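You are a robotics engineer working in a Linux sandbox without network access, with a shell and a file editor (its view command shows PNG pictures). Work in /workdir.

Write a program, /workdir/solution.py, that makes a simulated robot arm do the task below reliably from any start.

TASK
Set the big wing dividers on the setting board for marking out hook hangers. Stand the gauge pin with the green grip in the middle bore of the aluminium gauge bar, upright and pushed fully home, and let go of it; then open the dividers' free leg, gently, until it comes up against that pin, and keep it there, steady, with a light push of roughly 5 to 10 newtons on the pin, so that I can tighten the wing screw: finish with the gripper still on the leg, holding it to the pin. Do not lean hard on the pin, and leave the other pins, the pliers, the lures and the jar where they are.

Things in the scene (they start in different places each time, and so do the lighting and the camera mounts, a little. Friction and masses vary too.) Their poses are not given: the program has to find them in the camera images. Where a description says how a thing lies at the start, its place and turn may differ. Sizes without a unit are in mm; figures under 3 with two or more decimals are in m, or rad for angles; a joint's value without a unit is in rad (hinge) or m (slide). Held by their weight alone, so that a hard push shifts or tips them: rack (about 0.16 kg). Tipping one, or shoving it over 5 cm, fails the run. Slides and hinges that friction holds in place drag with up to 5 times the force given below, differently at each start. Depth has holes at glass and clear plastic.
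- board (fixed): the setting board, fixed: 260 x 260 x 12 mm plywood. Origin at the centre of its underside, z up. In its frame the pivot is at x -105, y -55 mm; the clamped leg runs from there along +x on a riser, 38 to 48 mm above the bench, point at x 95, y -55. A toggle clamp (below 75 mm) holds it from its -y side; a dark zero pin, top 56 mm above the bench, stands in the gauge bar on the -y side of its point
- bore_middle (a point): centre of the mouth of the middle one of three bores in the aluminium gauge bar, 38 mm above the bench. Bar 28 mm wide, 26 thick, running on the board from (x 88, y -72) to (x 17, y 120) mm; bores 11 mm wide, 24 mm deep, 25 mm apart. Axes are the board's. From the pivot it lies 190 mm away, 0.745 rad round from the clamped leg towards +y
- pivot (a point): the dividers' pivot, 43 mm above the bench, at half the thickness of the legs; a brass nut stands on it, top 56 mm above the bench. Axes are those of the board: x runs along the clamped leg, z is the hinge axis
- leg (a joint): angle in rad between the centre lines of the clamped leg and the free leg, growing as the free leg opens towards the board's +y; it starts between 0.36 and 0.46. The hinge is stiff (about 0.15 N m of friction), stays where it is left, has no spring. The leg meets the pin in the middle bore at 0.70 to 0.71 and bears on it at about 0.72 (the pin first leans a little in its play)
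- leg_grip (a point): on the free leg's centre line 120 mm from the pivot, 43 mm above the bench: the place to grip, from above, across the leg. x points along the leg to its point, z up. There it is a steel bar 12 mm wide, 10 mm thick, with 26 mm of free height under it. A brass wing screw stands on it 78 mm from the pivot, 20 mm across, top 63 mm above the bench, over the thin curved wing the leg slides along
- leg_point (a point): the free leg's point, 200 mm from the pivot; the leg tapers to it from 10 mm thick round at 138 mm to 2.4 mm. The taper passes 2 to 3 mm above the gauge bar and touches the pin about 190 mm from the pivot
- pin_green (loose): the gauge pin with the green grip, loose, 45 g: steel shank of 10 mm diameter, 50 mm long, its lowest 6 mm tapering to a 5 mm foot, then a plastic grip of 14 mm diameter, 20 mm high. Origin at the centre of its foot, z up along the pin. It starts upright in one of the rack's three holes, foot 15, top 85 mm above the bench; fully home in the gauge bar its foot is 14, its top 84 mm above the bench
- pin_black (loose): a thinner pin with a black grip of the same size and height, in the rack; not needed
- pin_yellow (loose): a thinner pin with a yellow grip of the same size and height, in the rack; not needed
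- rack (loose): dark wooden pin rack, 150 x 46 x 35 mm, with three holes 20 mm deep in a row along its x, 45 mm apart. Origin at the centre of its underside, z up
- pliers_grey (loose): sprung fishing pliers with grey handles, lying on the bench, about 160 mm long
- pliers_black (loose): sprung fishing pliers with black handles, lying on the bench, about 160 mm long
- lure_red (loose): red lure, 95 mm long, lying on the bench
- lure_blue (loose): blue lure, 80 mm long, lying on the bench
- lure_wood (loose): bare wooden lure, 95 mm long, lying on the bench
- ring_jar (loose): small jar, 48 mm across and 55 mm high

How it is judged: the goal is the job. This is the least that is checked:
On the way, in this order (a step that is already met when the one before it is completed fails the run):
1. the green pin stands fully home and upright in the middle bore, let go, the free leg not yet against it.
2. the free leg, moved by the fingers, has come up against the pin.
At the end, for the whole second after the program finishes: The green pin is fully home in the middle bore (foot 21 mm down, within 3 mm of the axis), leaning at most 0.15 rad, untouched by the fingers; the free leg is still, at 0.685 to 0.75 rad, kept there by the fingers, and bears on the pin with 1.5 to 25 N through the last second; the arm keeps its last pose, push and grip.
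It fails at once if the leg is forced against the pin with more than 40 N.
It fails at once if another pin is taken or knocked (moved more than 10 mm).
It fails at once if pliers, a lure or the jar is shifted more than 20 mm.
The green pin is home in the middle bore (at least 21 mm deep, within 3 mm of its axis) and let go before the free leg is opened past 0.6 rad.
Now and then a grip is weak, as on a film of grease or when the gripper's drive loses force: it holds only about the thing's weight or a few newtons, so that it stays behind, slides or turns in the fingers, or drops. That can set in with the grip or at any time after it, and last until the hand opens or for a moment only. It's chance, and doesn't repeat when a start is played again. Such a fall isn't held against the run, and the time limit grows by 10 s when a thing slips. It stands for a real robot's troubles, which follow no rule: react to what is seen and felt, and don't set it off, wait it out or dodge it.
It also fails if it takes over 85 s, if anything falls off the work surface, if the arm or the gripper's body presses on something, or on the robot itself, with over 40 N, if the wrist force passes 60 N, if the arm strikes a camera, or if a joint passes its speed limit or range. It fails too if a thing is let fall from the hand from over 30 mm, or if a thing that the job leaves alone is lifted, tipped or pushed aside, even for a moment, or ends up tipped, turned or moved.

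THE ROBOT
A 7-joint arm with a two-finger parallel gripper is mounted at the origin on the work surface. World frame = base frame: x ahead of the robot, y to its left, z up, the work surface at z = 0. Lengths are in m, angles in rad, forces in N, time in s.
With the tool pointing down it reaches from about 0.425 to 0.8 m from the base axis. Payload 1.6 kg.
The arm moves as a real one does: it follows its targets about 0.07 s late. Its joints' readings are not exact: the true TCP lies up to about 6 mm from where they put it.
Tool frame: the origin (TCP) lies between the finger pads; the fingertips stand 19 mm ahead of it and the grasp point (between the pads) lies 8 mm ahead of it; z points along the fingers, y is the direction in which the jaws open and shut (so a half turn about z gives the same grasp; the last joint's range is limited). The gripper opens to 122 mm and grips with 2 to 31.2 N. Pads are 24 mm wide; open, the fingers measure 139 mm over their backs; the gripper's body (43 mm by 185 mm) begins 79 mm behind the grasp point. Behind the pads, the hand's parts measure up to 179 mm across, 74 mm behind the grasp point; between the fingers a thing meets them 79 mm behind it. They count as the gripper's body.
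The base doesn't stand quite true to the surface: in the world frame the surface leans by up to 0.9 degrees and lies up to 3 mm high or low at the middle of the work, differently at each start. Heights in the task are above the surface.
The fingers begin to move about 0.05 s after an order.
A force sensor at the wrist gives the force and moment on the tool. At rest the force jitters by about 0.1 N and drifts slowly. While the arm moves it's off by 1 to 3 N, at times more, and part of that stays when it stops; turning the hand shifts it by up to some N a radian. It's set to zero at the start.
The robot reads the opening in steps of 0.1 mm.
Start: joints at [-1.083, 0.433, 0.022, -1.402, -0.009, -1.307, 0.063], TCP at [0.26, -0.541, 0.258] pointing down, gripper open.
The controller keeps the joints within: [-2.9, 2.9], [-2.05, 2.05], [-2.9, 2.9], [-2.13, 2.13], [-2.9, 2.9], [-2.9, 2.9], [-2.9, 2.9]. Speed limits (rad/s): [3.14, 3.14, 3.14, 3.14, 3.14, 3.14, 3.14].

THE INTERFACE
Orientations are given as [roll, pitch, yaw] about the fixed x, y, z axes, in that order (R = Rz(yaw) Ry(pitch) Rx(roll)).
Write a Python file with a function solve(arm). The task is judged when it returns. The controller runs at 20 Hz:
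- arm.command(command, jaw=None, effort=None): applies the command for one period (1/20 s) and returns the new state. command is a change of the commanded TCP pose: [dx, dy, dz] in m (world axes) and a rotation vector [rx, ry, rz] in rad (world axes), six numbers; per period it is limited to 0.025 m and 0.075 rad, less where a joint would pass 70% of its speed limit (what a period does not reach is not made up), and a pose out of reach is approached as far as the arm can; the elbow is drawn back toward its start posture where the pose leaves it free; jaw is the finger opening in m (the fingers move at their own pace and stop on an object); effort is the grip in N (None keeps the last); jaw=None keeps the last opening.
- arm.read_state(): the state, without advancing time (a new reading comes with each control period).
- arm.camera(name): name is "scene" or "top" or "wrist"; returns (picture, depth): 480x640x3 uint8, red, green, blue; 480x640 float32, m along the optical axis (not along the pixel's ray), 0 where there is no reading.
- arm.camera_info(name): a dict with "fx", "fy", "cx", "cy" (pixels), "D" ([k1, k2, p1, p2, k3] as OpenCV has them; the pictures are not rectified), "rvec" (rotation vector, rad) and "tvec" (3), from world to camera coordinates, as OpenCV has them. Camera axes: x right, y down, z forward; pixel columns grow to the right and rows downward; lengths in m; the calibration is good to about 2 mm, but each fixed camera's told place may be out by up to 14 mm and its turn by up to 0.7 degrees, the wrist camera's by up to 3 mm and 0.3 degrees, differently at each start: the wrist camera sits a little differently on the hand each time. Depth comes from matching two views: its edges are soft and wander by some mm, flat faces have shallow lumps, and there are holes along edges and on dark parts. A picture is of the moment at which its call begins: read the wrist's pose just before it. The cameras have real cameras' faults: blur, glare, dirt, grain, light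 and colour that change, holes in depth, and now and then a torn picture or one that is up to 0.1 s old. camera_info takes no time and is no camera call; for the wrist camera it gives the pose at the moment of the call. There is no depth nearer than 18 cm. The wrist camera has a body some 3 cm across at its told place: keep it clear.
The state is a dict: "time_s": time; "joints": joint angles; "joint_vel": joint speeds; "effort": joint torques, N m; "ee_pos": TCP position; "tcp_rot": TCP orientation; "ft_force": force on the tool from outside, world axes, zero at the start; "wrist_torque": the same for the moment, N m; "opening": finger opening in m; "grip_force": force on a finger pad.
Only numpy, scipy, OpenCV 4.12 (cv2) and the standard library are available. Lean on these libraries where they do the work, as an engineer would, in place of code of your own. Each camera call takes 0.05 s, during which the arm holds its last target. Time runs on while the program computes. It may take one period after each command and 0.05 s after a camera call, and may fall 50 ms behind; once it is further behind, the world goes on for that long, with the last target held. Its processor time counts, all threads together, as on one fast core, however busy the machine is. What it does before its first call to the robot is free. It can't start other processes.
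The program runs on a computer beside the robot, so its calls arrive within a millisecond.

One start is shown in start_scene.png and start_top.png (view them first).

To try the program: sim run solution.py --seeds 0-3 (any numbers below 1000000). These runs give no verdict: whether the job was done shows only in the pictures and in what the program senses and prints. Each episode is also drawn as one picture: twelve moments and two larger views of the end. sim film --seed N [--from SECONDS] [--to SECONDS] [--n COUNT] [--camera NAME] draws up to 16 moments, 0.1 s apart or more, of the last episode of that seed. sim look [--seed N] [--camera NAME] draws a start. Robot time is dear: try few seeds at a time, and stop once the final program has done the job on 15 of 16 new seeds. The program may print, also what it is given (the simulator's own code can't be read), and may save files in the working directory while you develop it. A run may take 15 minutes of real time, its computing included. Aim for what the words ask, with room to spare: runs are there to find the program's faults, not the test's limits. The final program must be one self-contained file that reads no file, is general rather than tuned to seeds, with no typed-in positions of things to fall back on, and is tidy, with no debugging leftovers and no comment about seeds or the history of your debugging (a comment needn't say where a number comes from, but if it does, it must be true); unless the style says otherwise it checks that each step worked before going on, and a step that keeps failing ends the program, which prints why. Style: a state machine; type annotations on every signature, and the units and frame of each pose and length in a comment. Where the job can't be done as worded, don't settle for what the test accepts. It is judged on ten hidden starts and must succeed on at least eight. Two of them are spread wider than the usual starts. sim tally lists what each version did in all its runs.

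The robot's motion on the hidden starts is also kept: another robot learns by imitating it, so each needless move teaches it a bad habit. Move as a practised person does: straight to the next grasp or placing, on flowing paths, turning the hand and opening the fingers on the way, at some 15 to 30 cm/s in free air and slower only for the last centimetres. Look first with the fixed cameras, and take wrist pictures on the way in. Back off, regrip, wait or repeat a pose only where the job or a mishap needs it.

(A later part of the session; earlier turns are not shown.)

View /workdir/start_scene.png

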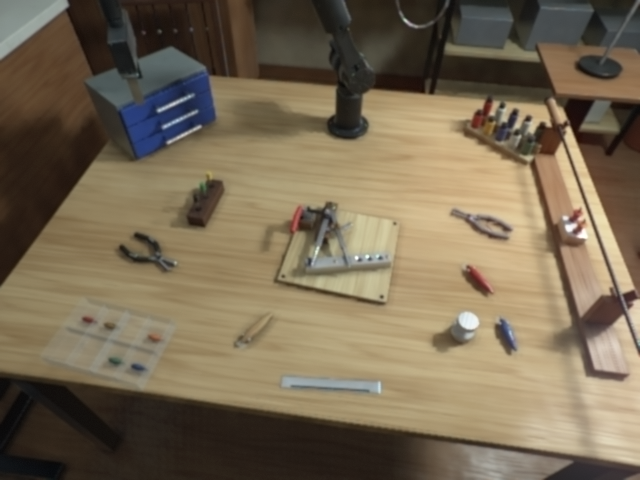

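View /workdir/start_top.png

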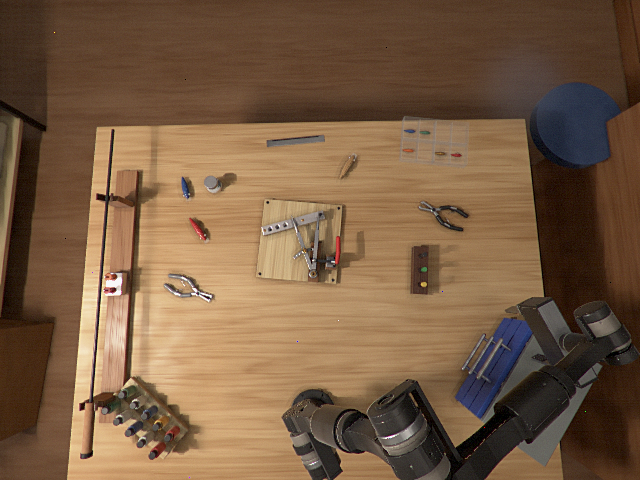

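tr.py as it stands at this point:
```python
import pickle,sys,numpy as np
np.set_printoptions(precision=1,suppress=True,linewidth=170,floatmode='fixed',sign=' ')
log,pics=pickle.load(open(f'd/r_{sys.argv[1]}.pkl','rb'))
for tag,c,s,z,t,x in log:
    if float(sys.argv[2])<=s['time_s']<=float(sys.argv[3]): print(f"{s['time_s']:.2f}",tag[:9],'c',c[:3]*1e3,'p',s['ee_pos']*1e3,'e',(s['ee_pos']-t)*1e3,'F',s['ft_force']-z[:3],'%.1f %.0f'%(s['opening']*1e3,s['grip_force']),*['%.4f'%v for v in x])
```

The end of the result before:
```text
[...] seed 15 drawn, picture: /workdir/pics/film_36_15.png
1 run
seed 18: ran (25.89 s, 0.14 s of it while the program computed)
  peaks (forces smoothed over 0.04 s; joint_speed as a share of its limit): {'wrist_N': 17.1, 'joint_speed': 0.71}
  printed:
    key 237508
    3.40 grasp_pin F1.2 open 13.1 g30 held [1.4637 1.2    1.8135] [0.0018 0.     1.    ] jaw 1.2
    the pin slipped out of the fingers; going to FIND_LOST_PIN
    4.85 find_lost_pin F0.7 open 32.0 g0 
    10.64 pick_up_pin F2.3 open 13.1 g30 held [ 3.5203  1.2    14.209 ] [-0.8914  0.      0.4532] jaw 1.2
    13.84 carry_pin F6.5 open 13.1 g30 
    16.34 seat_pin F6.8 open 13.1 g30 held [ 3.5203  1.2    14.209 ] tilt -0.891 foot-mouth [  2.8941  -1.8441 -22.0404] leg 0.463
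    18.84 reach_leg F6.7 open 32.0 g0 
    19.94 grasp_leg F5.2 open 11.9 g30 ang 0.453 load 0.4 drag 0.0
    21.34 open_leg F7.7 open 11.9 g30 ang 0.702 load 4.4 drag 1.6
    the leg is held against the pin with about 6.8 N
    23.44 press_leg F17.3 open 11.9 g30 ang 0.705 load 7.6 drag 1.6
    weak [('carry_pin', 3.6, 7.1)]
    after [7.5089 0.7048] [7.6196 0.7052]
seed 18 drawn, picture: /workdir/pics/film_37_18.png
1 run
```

```bash
cd /workdir; python3 - <<'E'
import pickle,numpy as np,cv2
np.set_printoptions(precision=2,suppress=True,linewidth=170)
for k in (237508,326925,526624,307040,421176):
    log=pickle.load(open(f'd/r_{k}.pkl','rb'))[0];J=np.array([l[2]['joints'] for l in log]);V=abs(np.diff(J,axis=0))*20;i=V.max(1).argmax()
    print(k,V.max(0),log[i][0],log[i][2]['time_s'],abs(J).max(0))
E
python3 tr.py 237508 20.9 23.5 | cut -c1-140| awk 'NR%2'
```

View /workdir/pics/film_35_19.png

```bash
cd /workdir; sed -n '/^class Job/,$p' solution.py
```

```text
237508 [1.31 0.5  1.59 0.78 1.72 2.19 1.77] reach_leg 17.7917 [1.08 0.88 0.87 2.13 2.45 1.38 2.9 ]
326925 [1.82 0.84 1.78 0.6  0.55 1.04 1.85] reach_leg 41.1 [1.16 0.97 0.94 2.1  0.53 1.63 2.11]
526624 [0.87 0.63 0.58 1.11 0.72 1.31 1.68] pick_up_pin 23.5167 [1.09 1.13 0.48 1.92 0.4  2.15 2.36]
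307040 [1.98 0.95 1.82 0.58 0.59 1.02 1.84] reach_leg 31.975 [1.31 0.98 0.99 1.97 0.51 1.63 2.16]
421176 [1.06 0.53 0.82 0.84 0.61 1.08 1.92] pick_up_pin 8.7333 [1.08 1.12 0.69 2.11 0.6  1.97 2.33]
20.94 open_leg c [-0.3  0.7 -0.0] p [ 590.8   59.4   47.8] e [ 0.3 -0.4 -1.3] F [ 3.6 -1.4 -1.2] 11.9 30 0.6727 1.2118
21.04 open_leg c [-0.2  0.5 -0.1] p [ 590.1   60.7   47.8] e [ 0.1 -0.3 -1.3] F [ 4.3 -1.8 -1.8] 11.9 30 0.6863 1.4678
21.14 open_leg c [-0.2  0.5 -0.0] p [ 589.7   61.4   47.8] e [ 0.1 -0.6 -1.1] F [ 4.8 -3.0 -0.7] 11.9 30 0.6968 1.7004
21.24 open_leg c [-0.2  0.5 -0.0] p [ 589.6   61.6   47.7] e [ 0.3 -1.3 -1.1] F [ 5.0 -4.0 -0.6] 11.9 30 0.6999 3.2242
21.34 open_leg c [-0.2  0.5 -0.0] p [ 589.5   61.7   47.8] e [ 0.7 -2.1 -1.0] F [ 5.9 -4.6 -1.8] 11.9 30 0.7011 4.0214
21.44 press_leg c [-0.3  0.7 -0.1] p [ 589.4   61.8   47.8] e [ 1.1 -3.1 -0.9] F [ 7.0 -5.7 -4.0] 11.9 30 0.7019 4.9029
21.54 press_leg c [-0.3  0.7 -0.2] p [ 589.4   61.9   47.9] e [ 1.6 -4.4 -0.6] F [ 8.4 -6.4 -6.0] 11.9 30 0.7027 5.9243
21.64 press_leg c [-0.1  0.5 -0.3] p [ 589.3   62.0   47.9] e [ 2.0 -5.6  0.0] F [ 9.3 -7.4 -7.7] 11.9 30 0.7039 6.8650
21.74 press_leg c [ 0.0  0.3 -0.4] p [ 589.3   62.1   48.0] e [ 2.1 -6.4  0.8] F [ 9.9 -8.0 -9.3] 11.9 30 0.7044 7.4685
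21.84 press_leg c [ 0.0  0.0  0.0] p [ 589.3   62.1   48.0] e [ 2.0 -6.9  1.5] F [ 10.1  -8.2 -10.5] 11.9 30 0.7051 7.8592
21.94 press_leg c [ 0.0  0.0  0.0] p [ 589.3   62.1   48.0] e [ 2.0 -6.9  1.5] F [ 10.1  -8.1 -10.9] 11.9 30 0.7052 7.9490
22.04 press_leg c [ 0.0  0.0  0.0] p [ 589.3   62.1   48.0] e [ 2.0 -6.9  1.5] F [  9.7  -8.0 -10.7] 11.9 30 0.7049 7.6628
22.14 press_leg c [ 0.0  0.0  0.0] p [ 589.3   62.1   48.0] e [ 2.0 -6.9  1.5] F [  9.4  -8.1 -10.4] 11.9 30 0.7050 7.5533
22.24 press_leg c [-0.0  0.3 -0.4] p [ 589.2   62.1   48.0] e [ 1.9 -6.9  1.5] F [  9.3  -8.0 -10.2] 11.9 30 0.7050 7.4359
22.34 press_leg c [-0.0  0.2 -0.4] p [ 589.2   62.1   47.9] e [ 2.0 -7.5  2.2] F [ 8.8 -8.0 -8.6] 11.9 30 0.7050 7.5462
22.44 press_leg c [-0.1  0.3 -0.4] p [ 589.3   62.1   47.9] e [ 2.1 -8.0  3.0] F [ 8.3 -8.2 -6.9] 11.9 30 0.7049 7.3047
22.54 press_leg c [-0.0  0.2 -0.3] p [ 589.2   62.1   47.9] e [ 2.1 -8.6  3.6] F [ 8.2 -8.3 -5.7] 11.9 30 0.7049 7.4704
22.64 press_leg c [-0.1  0.2 -0.2] p [ 589.3   62.1   47.9] e [ 2.3 -9.1  4.2] F [ 8.0 -8.6 -4.9] 11.9 30 0.7048 7.5209
22.74 press_leg c [-0.0  0.2 -0.2] p [ 589.2   62.2   47.9] e [ 2.4 -9.5  4.6] F [ 7.9 -8.9 -4.2] 11.9 30 0.7051 7.6134
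22.84 press_leg c [-0.1  0.2 -0.2] p [ 589.2   62.1   47.9] e [ 2.4 -9.9  5.0] F [ 7.7 -8.9 -3.7] 11.9 30 0.7049 7.6253
22.94 press_leg c [-0.1  0.2 -0.1] p [ 589.2   62.2   47.8] e [  2.6 -10.2   5.3] F [ 7.6 -9.0 -3.2] 11.9 30 0.7051 7.6660
23.04 press_leg c [-0.0  0.1 -0.1] p [ 589.2   62.1   47.8] e [  2.7 -10.6   5.5] F [ 7.7 -9.2 -2.9] 11.9 30 0.7050 7.7815
23.14 press_leg c [ 0.0  0.0  0.0] p [ 589.2   62.2   47.8] e [  2.7 -10.6   5.6] F [ 7.6 -9.2 -2.7] 11.9 30 0.7050 7.7859
23.24 press_leg c [ 0.0  0.0  0.0] p [ 589.2   62.1   47.8] e [  2.7 -10.7   5.6] F [ 7.3 -9.2 -2.7] 11.9 30 0.7052 7.7328
23.34 press_leg c [ 0.0  0.0  0.0] p [ 589.2   62.1   47.8] e [  2.7 -10.7   5.6] F [ 7.1 -9.1 -2.5] 11.9 30 0.7049 7.7388
23.44 press_leg c [ 0.0  0.0  0.0] p [ 589.2   62.2   47.8] e [  2.7 -10.6   5.6] F [ 7.1 -9.1 -2.5] 11.9 30 0.7049 7.6523
```

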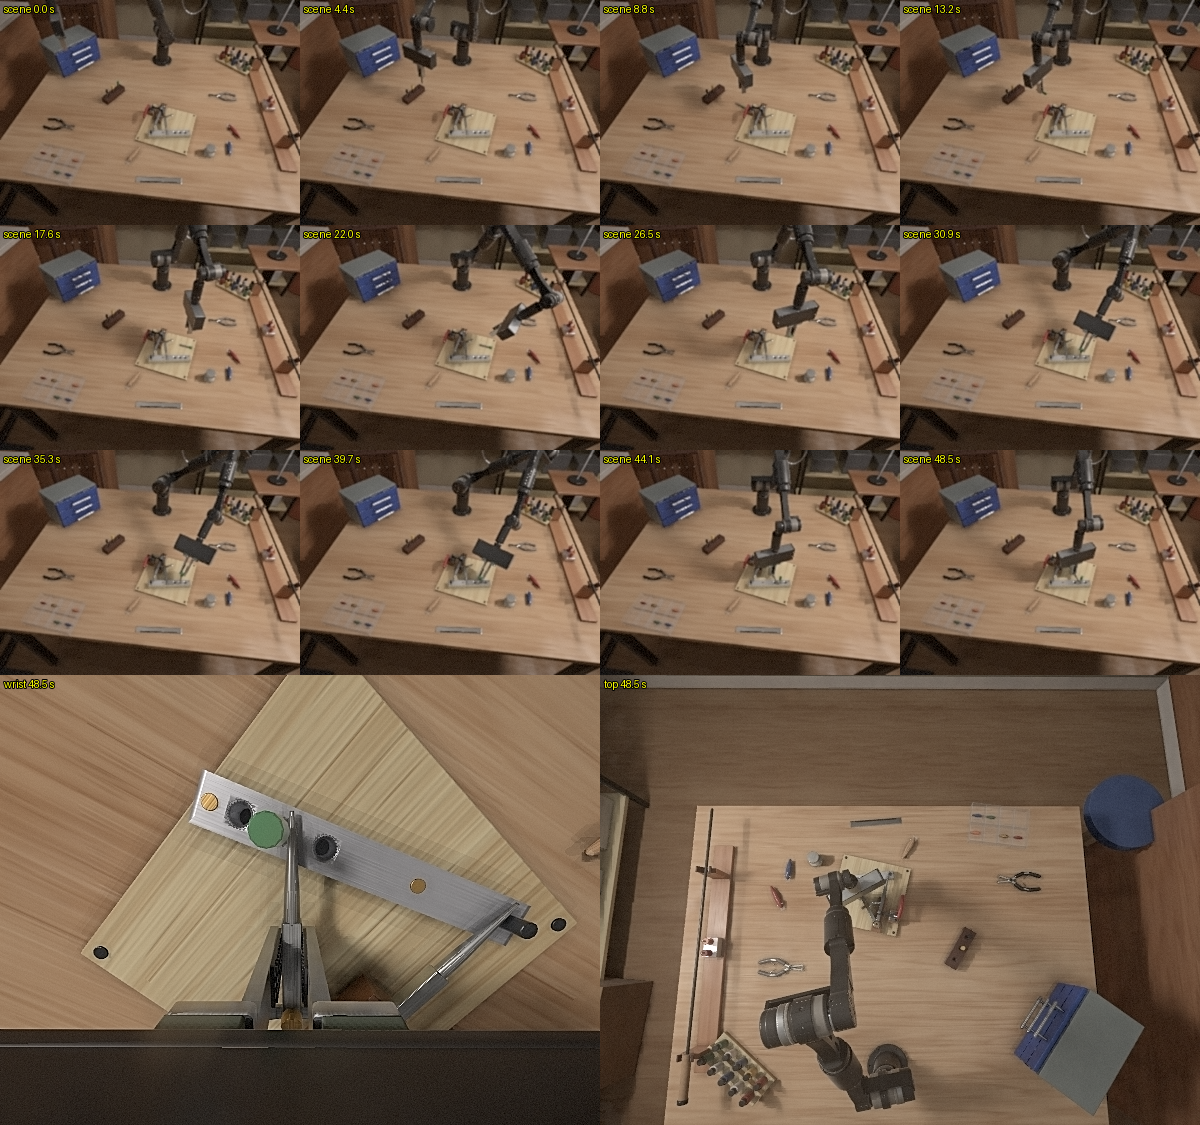

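```text
class Job:
    """The state machine: each state's method does its step, checks it and names the next state."""

    MAX_VISITS = 5

    def __init__(self, arm: Any) -> None:
        self.hand = Hand(arm)
        self.visits: Counter[State] = Counter()
        self.trouble = "none"     # the latest thing that went wrong
        self.board: Board
        self.pin: Pin             # world: where the green pin was last known to be
        self.held: Pin            # tool: the green pin in the fingers
        self.perch: Array         # m, world: where its grip was when it last stood upright
        self.around = np.zeros((0, 3))  # m, world: points on the things round the fallen pin
        self.pin_yaw = 0.0        # rad, world: tool x for gripping the standing pin
        self.jaw_offset = 0.0     # m, tool y at which the wrist camera sees the middle of the jaws
        self.drag = 0.0           # N at the pin's radius that the hinge's friction takes

    def run(self) -> None:
        steps = {State.SURVEY: self.survey, State.REACH_PIN: self.reach_pin, State.GRASP_PIN: self.grasp_pin,
                 State.CARRY_PIN: self.carry_pin, State.SIGHT_BORE: self.sight_bore, State.SEAT_PIN: self.seat_pin,
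                 State.FIND_LOST_PIN: self.find_lost_pin, State.INSPECT_PIN: self.inspect_pin,
                 State.PICK_UP_PIN: self.pick_up_pin, State.FREE_PIN: self.free_pin,
                 State.REACH_LEG: self.reach_leg, State.GRASP_LEG: self.grasp_leg,
                 State.OPEN_LEG: self.open_leg, State.PRESS_LEG: self.press_leg}
        state = State.SURVEY
        while state is not State.DONE:
            self.visits[state] += 1
            if self.visits[state] > self.MAX_VISITS:
                raise GiveUp(f"{state.name} was tried {self.MAX_VISITS} times; last trouble: {self.trouble}")
            if self.hand.state["time_s"] > TIME_LIMIT:
                raise GiveUp(f"no time left for {state.name}; last trouble: {self.trouble}")
            state = steps[state]()

    def setback(self, trouble: str, remedy: State) -> State:
        print(f"{trouble}; going to {remedy.name}")
        self.trouble = trouble
        return remedy

    # ---- the pin

    def survey(self) -> State:
        """Find the board and the racked pin with the fixed cameras."""
        board, racked = None, None
        for camera in ("top", "scene"):
            view = self.hand.look(camera)
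            cloud = view.cloud(2)
            bench = fit_bench(cloud)
            if bench is not None:
                board = board or find_board(cloud, bench)
                racked = racked or find_racked_pin(view, cloud, bench)
            if board and racked:
                self.board, self.pin, self.pin_yaw = board, Pin(racked[0], -board.bench.up), racked[1]
                return State.REACH_PIN
        return self.setback(f"the {'green pin' if board else 'board'} is not to be seen", State.SURVEY)

    def reach_pin(self) -> State:
        """Come down over the standing pin, keeping most of the present height until close to it."""
        hand, bench = self.hand, self.board.bench
        self.perch = self.pin.grip
        hover = self.perch + 0.055 * bench.up  # m, world
        rise = max(0.0, 0.6 * (hand.target - hover) @ bench.up)  # m
        hand.glide([hover + rise * bench.up, hover], bench.facing(self.pin_yaw), jaw=PIN_JAW)
        return State.GRASP_PIN

    def grasp_pin(self) -> State:
        """Centre the jaws on the standing pin by the wrist camera and grip it."""
        hand = self.hand
        hand.settle(0.005)
        view = hand.look()
        bench, patch = fit_bench(view.cloud(6)), find_green_grip(view, self.pin.grip, 0.045)
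        if bench is None or patch is None:
            return self.setback("the green pin is not under the hand", State.FIND_LOST_PIN)
        grip = place_standing_grip(view, patch, bench)  # m, world
        if not self.visits[State.FIND_LOST_PIN]:
            # The fixed camera misplaces the board much as it misplaced the pin.
            self.board = self.board._replace(bench=bench, centre=self.board.centre + (grip - self.pin.grip)[:2])
        self.pin, self.perch = Pin(grip, -bench.up), grip
        self.jaw_offset = jaw_centre(view, hand.tcp, hand.rotation, hand.opening)
        aim = bench.facing(self.pin_yaw)
        spot = grip - aim.apply([0.0, self.jaw_offset, 0.003])  # m, world
        hand.tare()
        if not hand.glide([spot + 0.030 * bench.up, spot], aim, 0.13, brake=hand.bumps):
            return self.setback("the fingers met something beside the pin", State.FIND_LOST_PIN)
        return self.take_hold()

    def take_hold(self) -> State:
        """Close on the pin and note how it sits in the fingers."""
        hand = self.hand
        hand.settle(0.0025)
        hand.close()
        if self.pin_gone():
            return self.setback("the fingers missed the pin", State.FIND_LOST_PIN)
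        # The pads centre the pin and square it to tool y.
        grip = hand.rotation.inv().apply(self.pin.grip - hand.tcp) * [1, 0, 1] + [0.0, self.jaw_offset, 0.0]  # m, tool
        self.held = Pin(grip, unit(hand.rotation.inv().apply(self.pin.axis) * [1, 0, 1]))
        in_bore = np.linalg.norm((self.pin.foot - self.board.mouth)[:2]) < 0.008 and self.foot_depth() > 0.005
        return State.SEAT_PIN if in_bore else State.CARRY_PIN

    def pin_gone(self) -> bool:
        return not 0.008 < self.hand.opening < 0.018

    def held_straight(self) -> bool:
        return bool(self.held.axis[2] > 0.95)

    def held_in_world(self) -> Pin:
        """The held pin's pose in the world frame."""
        rotation = self.hand.rotation
        return Pin(self.hand.tcp + rotation.apply(self.held.grip), rotation.apply(self.held.axis))

    def track_held_pin(self) -> bool:
        """Note how far the pin has slid along its axis in the fingers; False if it is gone."""
        hand = self.hand
        view = hand.look()
        self.pin = self.held_in_world()
        if self.pin_gone():
            return False
        if self.held_straight():  # the top of a pin held aslant does not show between the pads
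            slide = pin_slide(view, self.pin, hand.rotation.apply([0.0, 1.0, 0.0]))
            # A small shift in the picture is as likely one across the pads, which looks the same.
            across = 0.6 * np.clip(slide, -0.005, 0.005)  # m of the apparent slide
            shift = (slide - across) * self.held.axis + [0.6 * across, 0.0, 0.0]  # m, tool
            self.held = self.held._replace(grip=self.held.grip + shift)
        return True

    def over_bore(self, clearance: float) -> tuple[Array, Rotation]:
        """TCP (m, world) and rotation that hold the pin upright, its foot `clearance` (m) over the mouth."""
        board = self.board
        lean = Rotation.from_euler("y", -np.arctan2(self.held.axis[0], self.held.axis[2]))
        aims = [board.bench.facing(board.yaw + LEG_START + swing) * lean for swing in (0.0, -0.7, 0.7, -1.4, 1.4, -1.8)]
        aim = next((aim for aim in aims if attainable(board.mouth - aim.apply(self.held.foot), aim)), aims[0])
        return board.mouth + clearance * board.bench.up - aim.apply(self.held.foot), aim

    def foot_depth(self) -> float:
        """How far (m) the held pin's foot is below the bore's mouth."""
        return float(self.foot_to_mouth() @ self.board.bench.up)

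    def foot_to_mouth(self) -> Array:
        """From the held pin's foot to the bore's mouth (m, world axes)."""
        return self.board.mouth - self.held_in_world().foot

    def carry_pin(self) -> State:
        """Draw the pin straight up and carry it over everything to the middle bore."""
        hand, up = self.hand, self.board.bench.up
        hover, aim = self.over_bore(0.028)
        high = hover + 0.034 * up  # m, world
        lifted = hand.target + max((high - hand.target) @ up, 0.01) * up  # m, world
        arrived = hand.glide([lifted, high, hover], aim, brake=self.pin_gone)
        if not self.track_held_pin():
            return self.setback("the pin slipped out of the fingers", State.FIND_LOST_PIN)
        return State.SIGHT_BORE if arrived else self.setback("the grip faltered", State.CARRY_PIN)

    def sight_bore(self) -> State:
        """Measure bore, leg and the pin's tilt with the wrist camera, and bring the foot to the mouth."""
        hand = self.hand
        hand.settle(0.005)
        view = hand.look()
        board = measure_board(view, self.board)
        if board is None:
            hand.glide([hand.target + 0.015 * self.board.bench.up], hand.aim)
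            return self.setback("the wrist camera cannot make out the gauge bar", State.SIGHT_BORE)
        # From a slanted hand the leg is seen too flatly to be measured.
        self.board = board if self.held_straight() else board._replace(leg=self.board.leg)
        tilt = pin_tilt(view, self.held_in_world(), hand.rotation.apply([0.0, 1.0, 0.0]))
        self.held = self.held._replace(axis=Rotation.from_euler("y", tilt).apply(self.held.axis))
        hand.tare()
        entry, aim = self.over_bore(0.008)
        hand.glide([entry], aim, 0.10, brake=hand.bumps)
        return State.SEAT_PIN

    def seat_pin(self) -> State:
        """Push the pin home, and tell by its depth whether it got there."""
        hand, board = self.hand, self.board
        self.push_down()
        if self.foot_depth() < 0.005 and not self.pin_gone() and self.feel_for_bore():
            self.push_down()
        if not self.track_held_pin():
            return self.setback("the pin slipped out of the fingers at the bore", State.FIND_LOST_PIN)
        depth = self.foot_depth()
        if depth > BORE_DEPTH - 0.003:
            self.pin = Pin(board.point(BORE, GRIP_HEIGHT), -board.bench.up)
            return State.REACH_LEG
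        trouble = f"the pin stopped {1000 * depth:.0f} mm below the mouth"
        if depth > BORE_DEPTH / 2:  # it will stand by itself, and can be gripped afresh
            return self.setback(trouble, State.FIND_LOST_PIN)
        hand.glide([self.over_bore(0.028)[0]], hand.aim)
        return self.setback(trouble, State.SIGHT_BORE)

    def push_down(self) -> None:
        """Lower the pin into the bore, letting its taper steer the hand, until it is stopped."""
        hand, up = self.hand, self.board.bench.up
        stopped, feed = 0, 0.0  # periods; m per period
        for period in range(120):
            depth, load = self.foot_depth(), hand.force @ up
            stopped = stopped + 1 if load > SEAT_FORCE else 0
            if stopped >= (1 if depth > BORE_DEPTH - 0.002 else 6) or depth > BORE_DEPTH + 0.006 or self.pin_gone():
                return
            feed = min(feed + 0.0008, np.interp(depth, [0.002, 0.008, 0.014, 0.019], [0.0016, 0.0025, 0.0025, 0.0009]))
            shift = give_way(hand.force - load * up)  # m, world
            aside = self.foot_to_mouth() - depth * up  # m, world
            if depth < 0.0 and load < 3.0 and np.linalg.norm(aside) > 0.002:
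                feed = min(feed, 0.0004)
                shift = aside * (0.06 if period > 6 else 0.0)
            sink = feed * np.clip((SEAT_FORCE + 3.0 - load) / SEAT_FORCE, -0.3, 1.0)  # m
            hand.step(hand.target + shift - sink * up, hand.aim)

    def feel_for_bore(self) -> bool:
        """Slide a foot that has landed on the bar lightly round a spiral; True once it sinks in."""
        hand, up = self.hand, self.board.bench.up
        landed, before = self.foot_depth(), np.zeros(3)  # m; m, world axes
        for angle in np.arange(0.0, 7 * np.pi, 0.28):
            offset = np.append(0.00034 * angle * heading(angle), 0.0)  # m, world axes
            sink = np.clip(0.0002 * (4.0 - hand.force @ up), -0.001, 0.001)  # m
            hand.step(hand.target + offset - before - sink * up, hand.aim)
            before = offset
            if self.foot_depth() > landed + 0.003:
                return True
        return False

    # ---- a pin that has slipped

    def find_lost_pin(self) -> State:
        """Back off and look for the pin: first where it could still be standing, then everywhere."""
        hand, bench = self.hand, self.board.bench
        hand.release(LEG_JAW)
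        rise = 0.13 + 0.02 * (self.visits[State.FIND_LOST_PIN] - 1) - bench.height(hand.target)  # m
        hand.glide([hand.target + max(rise, 0.0) * bench.up], hand.aim)
        view = hand.look()
        for perch in (self.perch, self.board.point(BORE, GRIP_HEIGHT)):
            if np.linalg.norm((perch - hand.tcp)[:2]) < 0.05 and find_green_grip(view, perch, 0.006) is not None:
                self.pin = Pin(perch, -bench.up)
                return State.REACH_PIN
        for camera in ("wrist", "scene", "top"):
            view = hand.look(camera)
            grip = find_stray_grip(view, fit_bench(view.cloud(4)) or bench, self.pin.grip)
            if grip is not None:
                self.pin = self.pin._replace(grip=grip)
                return State.INSPECT_PIN
        hand.glide([bench.above(0.45 * unit(hand.target[:2]), 0.24)], bench.facing(bearing(hand.target)))
        return self.setback("the green pin is nowhere to be seen", State.FIND_LOST_PIN)

    def inspect_pin(self) -> State:
        """Put the wrist camera over the stray pin and, once it lies still, measure how it lies."""
        hand, bench = self.hand, self.board.bench
        outward = bearing(self.pin.grip)  # rad, world
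        reach = max(np.linalg.norm(self.pin.grip[:2]) - 0.07, 0.44)  # m
        lookout = bench.above(reach * heading(outward), max(0.13, bench.height(self.pin.grip) + 0.09))  # m, world
        hand.glide([lookout], bench.facing(outward), jaw=LEG_JAW)
        for _ in range(12):
            hand.glide([lookout], hand.aim)
            view = hand.look()
            bench = fit_bench(view.cloud(6)) or bench
            grip = find_stray_grip(view, bench, self.pin.grip)
            if grip is None:
                return self.setback("the green pin has rolled out of sight", State.FIND_LOST_PIN)
            moved, self.pin = np.linalg.norm(grip - self.pin.grip), Pin(grip, -bench.up)
            if moved < 0.001:
                break
        if moved >= 0.001 or np.linalg.norm((grip - view.eye)[:2]) > 0.12:
            return self.setback("the green pin has rolled on", State.INSPECT_PIN)
        if bench.height(grip) > GRIP_HEIGHT - 0.006:
            return State.REACH_PIN
        view.drop_smears()
        cloud = view.cloud(1)
        axis = find_shank(cloud, bench, grip)
        if axis is None:
            return self.setback("the fallen pin's shank is not to be seen", State.INSPECT_PIN)
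        self.pin = Pin(grip, axis)
        raised = cloud[bench.height(cloud) > 0.004][::3]  # m, world
        self.around = raised[spatial.distance.cdist(raised, self.pin.spine).min(axis=1) > 0.010]
        return State.PICK_UP_PIN

    def grasp_of_fallen(self, leans: Sequence[float], places: Sequence[float]) -> Optional[tuple[Array, Rotation]]:
        """The first free TCP (m, world) and rotation for gripping the fallen pin.

        `leans` are angles (rad) between fingers and pin, `places` distances (m) from the grip towards the foot.
        """
        up = self.board.bench.up
        side = unit(np.cross(self.pin.axis, up))
        for lean, place, across in product(leans, places, (side, -side)):
            fingers = np.cos(lean) * self.pin.axis + np.sin(lean) * np.cross(self.pin.axis, side)
            aim = Rotation.from_matrix(np.column_stack([np.cross(across, fingers), across, fingers]))
            # The pin goes into the pads' lowest part, which stops just short of what it lies on.
            lowest = np.clip(0.01 * aim.inv().apply(-up)[0], -0.0045, 0.0045)  # m, tool x
            pinch = [lowest, self.jaw_offset, 0.0145 if place < GRIP_TO_TOP else 0.0155]  # m, tool
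            spot = self.pin.grip + place * self.pin.axis - aim.apply(pinch)  # m, world
            if (fingers @ up < -0.55 and attainable(spot, aim) and attainable(spot + 0.1 * up, aim)
                    and all(obstructs(self.around, spot + lift * up, aim) < 8 for lift in (0.003, 0.02))):
                return spot, aim
        return None

    def straddle_fallen(self, spot: Array, aim: Rotation) -> bool:
        """Lower the open fingers to `spot` (m, world); False if they are stopped on the way."""
        hand, up = self.hand, self.board.bench.up
        hand.glide([spot + 0.11 * up, spot + 0.04 * up], aim)
        hand.settle(0.002)
        hand.tare()
        hand.glide([spot], aim, 0.06, brake=hand.bumps)
        return bool((hand.tcp - spot) @ up < 0.006)

    def pick_up_pin(self) -> State:
        """Grip the fallen pin aslant, so that a turn of the wrist can stand it up."""
        grasp = self.grasp_of_fallen((0.8, 0.95, 0.65, 1.1, 0.5), (0.0,))
        if grasp is None:
            return self.setback("the fallen pin's grip is hemmed in", State.FREE_PIN)
        if not self.straddle_fallen(*grasp):
            return self.setback("the fingers met something beside the fallen pin", State.FIND_LOST_PIN)
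        return self.take_hold()

    def way_out(self) -> Optional[Array]:
        """The shortest level shift (m, world axes) that brings the gripped pin out from under things."""
        hand, bench = self.hand, self.board.bench
        spine = self.pin.spine                                                            # m, world
        over = self.around[bench.height(self.around) > bench.height(spine).max() + 0.01]  # m, world
        for distance, angle in product((0.0, 0.01, 0.02, 0.03, 0.045), np.arange(0.0, 6.28, 0.3)):
            shift = np.append(distance * heading(angle), 0.0)
            covering = (spatial.distance.cdist(over[:, :2], (spine + shift)[:, :2]) < GRIP_RADIUS).any(axis=1).sum()
            if covering < 3 and all(obstructs(self.around, hand.tcp + share * shift + 0.004 * bench.up, hand.aim) < 8
                                    for share in (0.5, 1.0)):
                return shift
        return None

    def free_pin(self) -> State:
        """Take a hemmed-in pin wherever it can be got at and lay it on the empty part of the board."""
        hand, board, up = self.hand, self.board, self.board.bench.up
        grasp = self.grasp_of_fallen((1.57, 1.3, 1.85), (0.030, 0.024, 0.038, 0.0, 0.046))
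        if grasp is None:
            raise GiveUp("the fallen pin lies where the fingers cannot get at it")
        if not self.straddle_fallen(*grasp):
            return self.setback("the fingers met something beside the fallen pin", State.FIND_LOST_PIN)
        if self.take_hold() is State.FIND_LOST_PIN:
            return State.FIND_LOST_PIN
        shift = self.way_out()
        if shift is None:
            raise GiveUp("the fallen pin is trapped")
        hand.glide([hand.target + 0.004 * up, hand.target + 0.004 * up + shift], hand.aim, 0.06)
        yaw = board.yaw - np.sign(self.held.axis[0]) * np.pi / 2  # rad, world: the foot points along board -y
        aim = board.bench.facing(yaw) * Rotation.from_euler("y", np.arctan(self.held.axis[2] / self.held.axis[0]))
        self.pin = self.pin._replace(grip=board.point(LAY_BY, BOARD_HEIGHT + GRIP_RADIUS))
        spot = self.pin.grip - aim.apply(self.held.grip)  # m, world
        if hand.glide([hand.target + 0.12 * up, spot + 0.12 * up, spot + 0.02 * up], aim, brake=self.pin_gone):
            hand.tare()
            hand.glide([spot], aim, 0.05, brake=hand.bumps)
        return State.FIND_LOST_PIN

    # ---- the leg

    def on_leg(self, angle: float) -> tuple[Array, Rotation]:
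        """TCP (m, world) and rotation that grip the free leg when it stands at `angle` (rad)."""
        aim = self.board.bench.facing(self.board.yaw + angle)
        spot = self.board.point(PIVOT + LEG_GRIP_REACH * heading(angle), LEG_HEIGHT)  # m, world
        return spot - aim.apply([0.0, self.jaw_offset, 0.007]), aim

    def leg_angle(self) -> float:
        """The gripped leg's angle (rad), from where the jaws are."""
        jaws = self.hand.tcp + self.hand.rotation.apply([0.0, self.jaw_offset, 0.007])  # m, world
        return bearing((jaws - self.board.point(PIVOT, LEG_HEIGHT))[:2] @ turn(self.board.yaw))

    def leg_load(self) -> float:
        """The hand's opening moment about the pivot, as a force (N) at the pin's radius."""
        lever = self.hand.tcp - self.board.point(PIVOT, LEG_HEIGHT)  # m, world
        return float(-(np.cross(lever, self.hand.force) + self.hand.moment) @ self.board.bench.up / BORE_REACH)

    def swing(self, angle: float, twist: float) -> None:
        """For one period go `angle` (rad) round the pivot and turn by `twist` (rad), yielding in other directions."""
        hand, pivot, up = self.hand, self.board.point(PIVOT, LEG_HEIGHT), self.board.bench.up
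        spin, forward = Rotation.from_rotvec(angle * up), unit(np.cross(up, hand.target - pivot))
        slack = give_way(hand.force - (hand.force @ forward) * forward)  # m, world
        hand.step(pivot + spin.apply(hand.target - pivot) + 0.5 * slack, Rotation.from_rotvec(twist * up) * hand.aim)

    def grips_leg(self) -> bool:
        return abs(self.hand.opening - LEG_WIDTH) < 0.003

    def pin_stands_home(self) -> bool:
        grip = self.board.point(BORE, GRIP_HEIGHT)  # m, world
        return any(find_green_grip(self.hand.look(), grip, 0.010) is not None for _ in range(3))

    def reach_leg(self) -> State:
        """Let go of the pin, hop across to the free leg, and see that the pin has stayed."""
        hand, up = self.hand, self.board.bench.up
        hand.release(LEG_JAW)
        spot, aim = self.on_leg(self.board.leg)
        hand.glide([hand.target + 0.045 * up, spot + 0.042 * up], aim, 0.25)
        if not self.pin_stands_home():
            return self.setback("the pin is not standing in the middle bore", State.FIND_LOST_PIN)
        return State.GRASP_LEG

    def grasp_leg(self) -> State:
        """Come down astride the leg and grip it."""
        hand = self.hand
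        spot, aim = self.on_leg(self.board.leg)
        hand.tare()
        if hand.glide([spot], aim, 0.11, LEG_JAW, brake=hand.bumps):
            hand.settle(0.002)
            hand.close()
            if self.grips_leg():
                return State.OPEN_LEG
        hand.release(LEG_JAW)
        hand.glide([spot + 0.080 * self.board.bench.up], aim)
        hand.settle(0.005)
        self.board = measure_board(hand.look(), self.board) or self.board
        return self.setback("the fingers missed the leg", State.GRASP_LEG)

    def regrip_leg(self) -> State:
        """Take the push off a leg that has come loose in the jaws, and open them for a fresh grip."""
        lag = (self.hand.opening - LEG_WIDTH) / 2 / LEG_GRIP_REACH  # rad by which the leg trails the jaws
        self.board = self.board._replace(leg=self.leg_angle() - lag)
        self.hand.release(LEG_JAW)
        return self.setback("the grip on the leg gave way", State.GRASP_LEG)

    def open_leg(self) -> State:
        """Swing the leg open, weighing the hinge's drag on the way, and creep up to the pin."""
        start, loads, rate = self.leg_angle(), [], 0.0  # rad; N; rad per period
        for _ in range(200):
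            angle, load = self.leg_angle(), self.leg_load()
            if not self.grips_leg():
                return self.regrip_leg()
            if angle < LEG_MEETS_PIN - 0.03:
                if load > 12.0:
                    raise GiveUp(f"the leg is blocked at {angle:.2f} rad, short of the pin")
                if angle > start + 0.03:
                    loads.append(load)
                    self.drag = float(np.median(loads[-12:]))
            elif load > self.drag + 2.5:
                return State.PRESS_LEG
            elif angle > LEG_MEETS_PIN + 0.10:
                break
            rate = min(rate + 0.002, np.interp(angle, [LEG_MEETS_PIN - 0.11, LEG_MEETS_PIN - 0.01], [0.016, 0.004]))
            self.swing(rate, rate)
        raise GiveUp("the leg did not meet the pin")

    def press_leg(self) -> State:
        """Bring the push on the pin to about PIN_PUSH and see it stay there with the hand at rest.

        At rest the hinge may carry all of its drag or none, so half of it is allowed for.
        """
        rested = 0  # periods for which the hand has been still
        for _ in range(160):
            if not self.grips_leg():
                return self.regrip_leg()
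            if self.leg_angle() > LEG_MEETS_PIN + 0.10:
                raise GiveUp("the pin gave way to the leg")
            lack = PIN_PUSH + self.drag / 2 - self.leg_load()  # N
            rested = rested + 1 if abs(lack) < (0.6 if rested else 0.3) else 0
            if rested > 8:
                print(f"the leg is held against the pin with about {PIN_PUSH - lack:.1f} N")
                return State.DONE
            if rested:
                self.hand.step(self.hand.target, self.hand.aim)
            else:
                # The leg has stopped, so turning the hand much further would only prise the jaws apart.
                rate = float(np.clip(0.003 * lack, -0.006, 0.006))  # rad per period
                self.swing(rate, 0.2 * rate)
        return self.setback("the push on the pin does not settle", State.PRESS_LEG)


def solve(arm: Any) -> None:
    try:
        Job(arm).run()
    except GiveUp as reason:
        print(f"stopped: {reason}")
```

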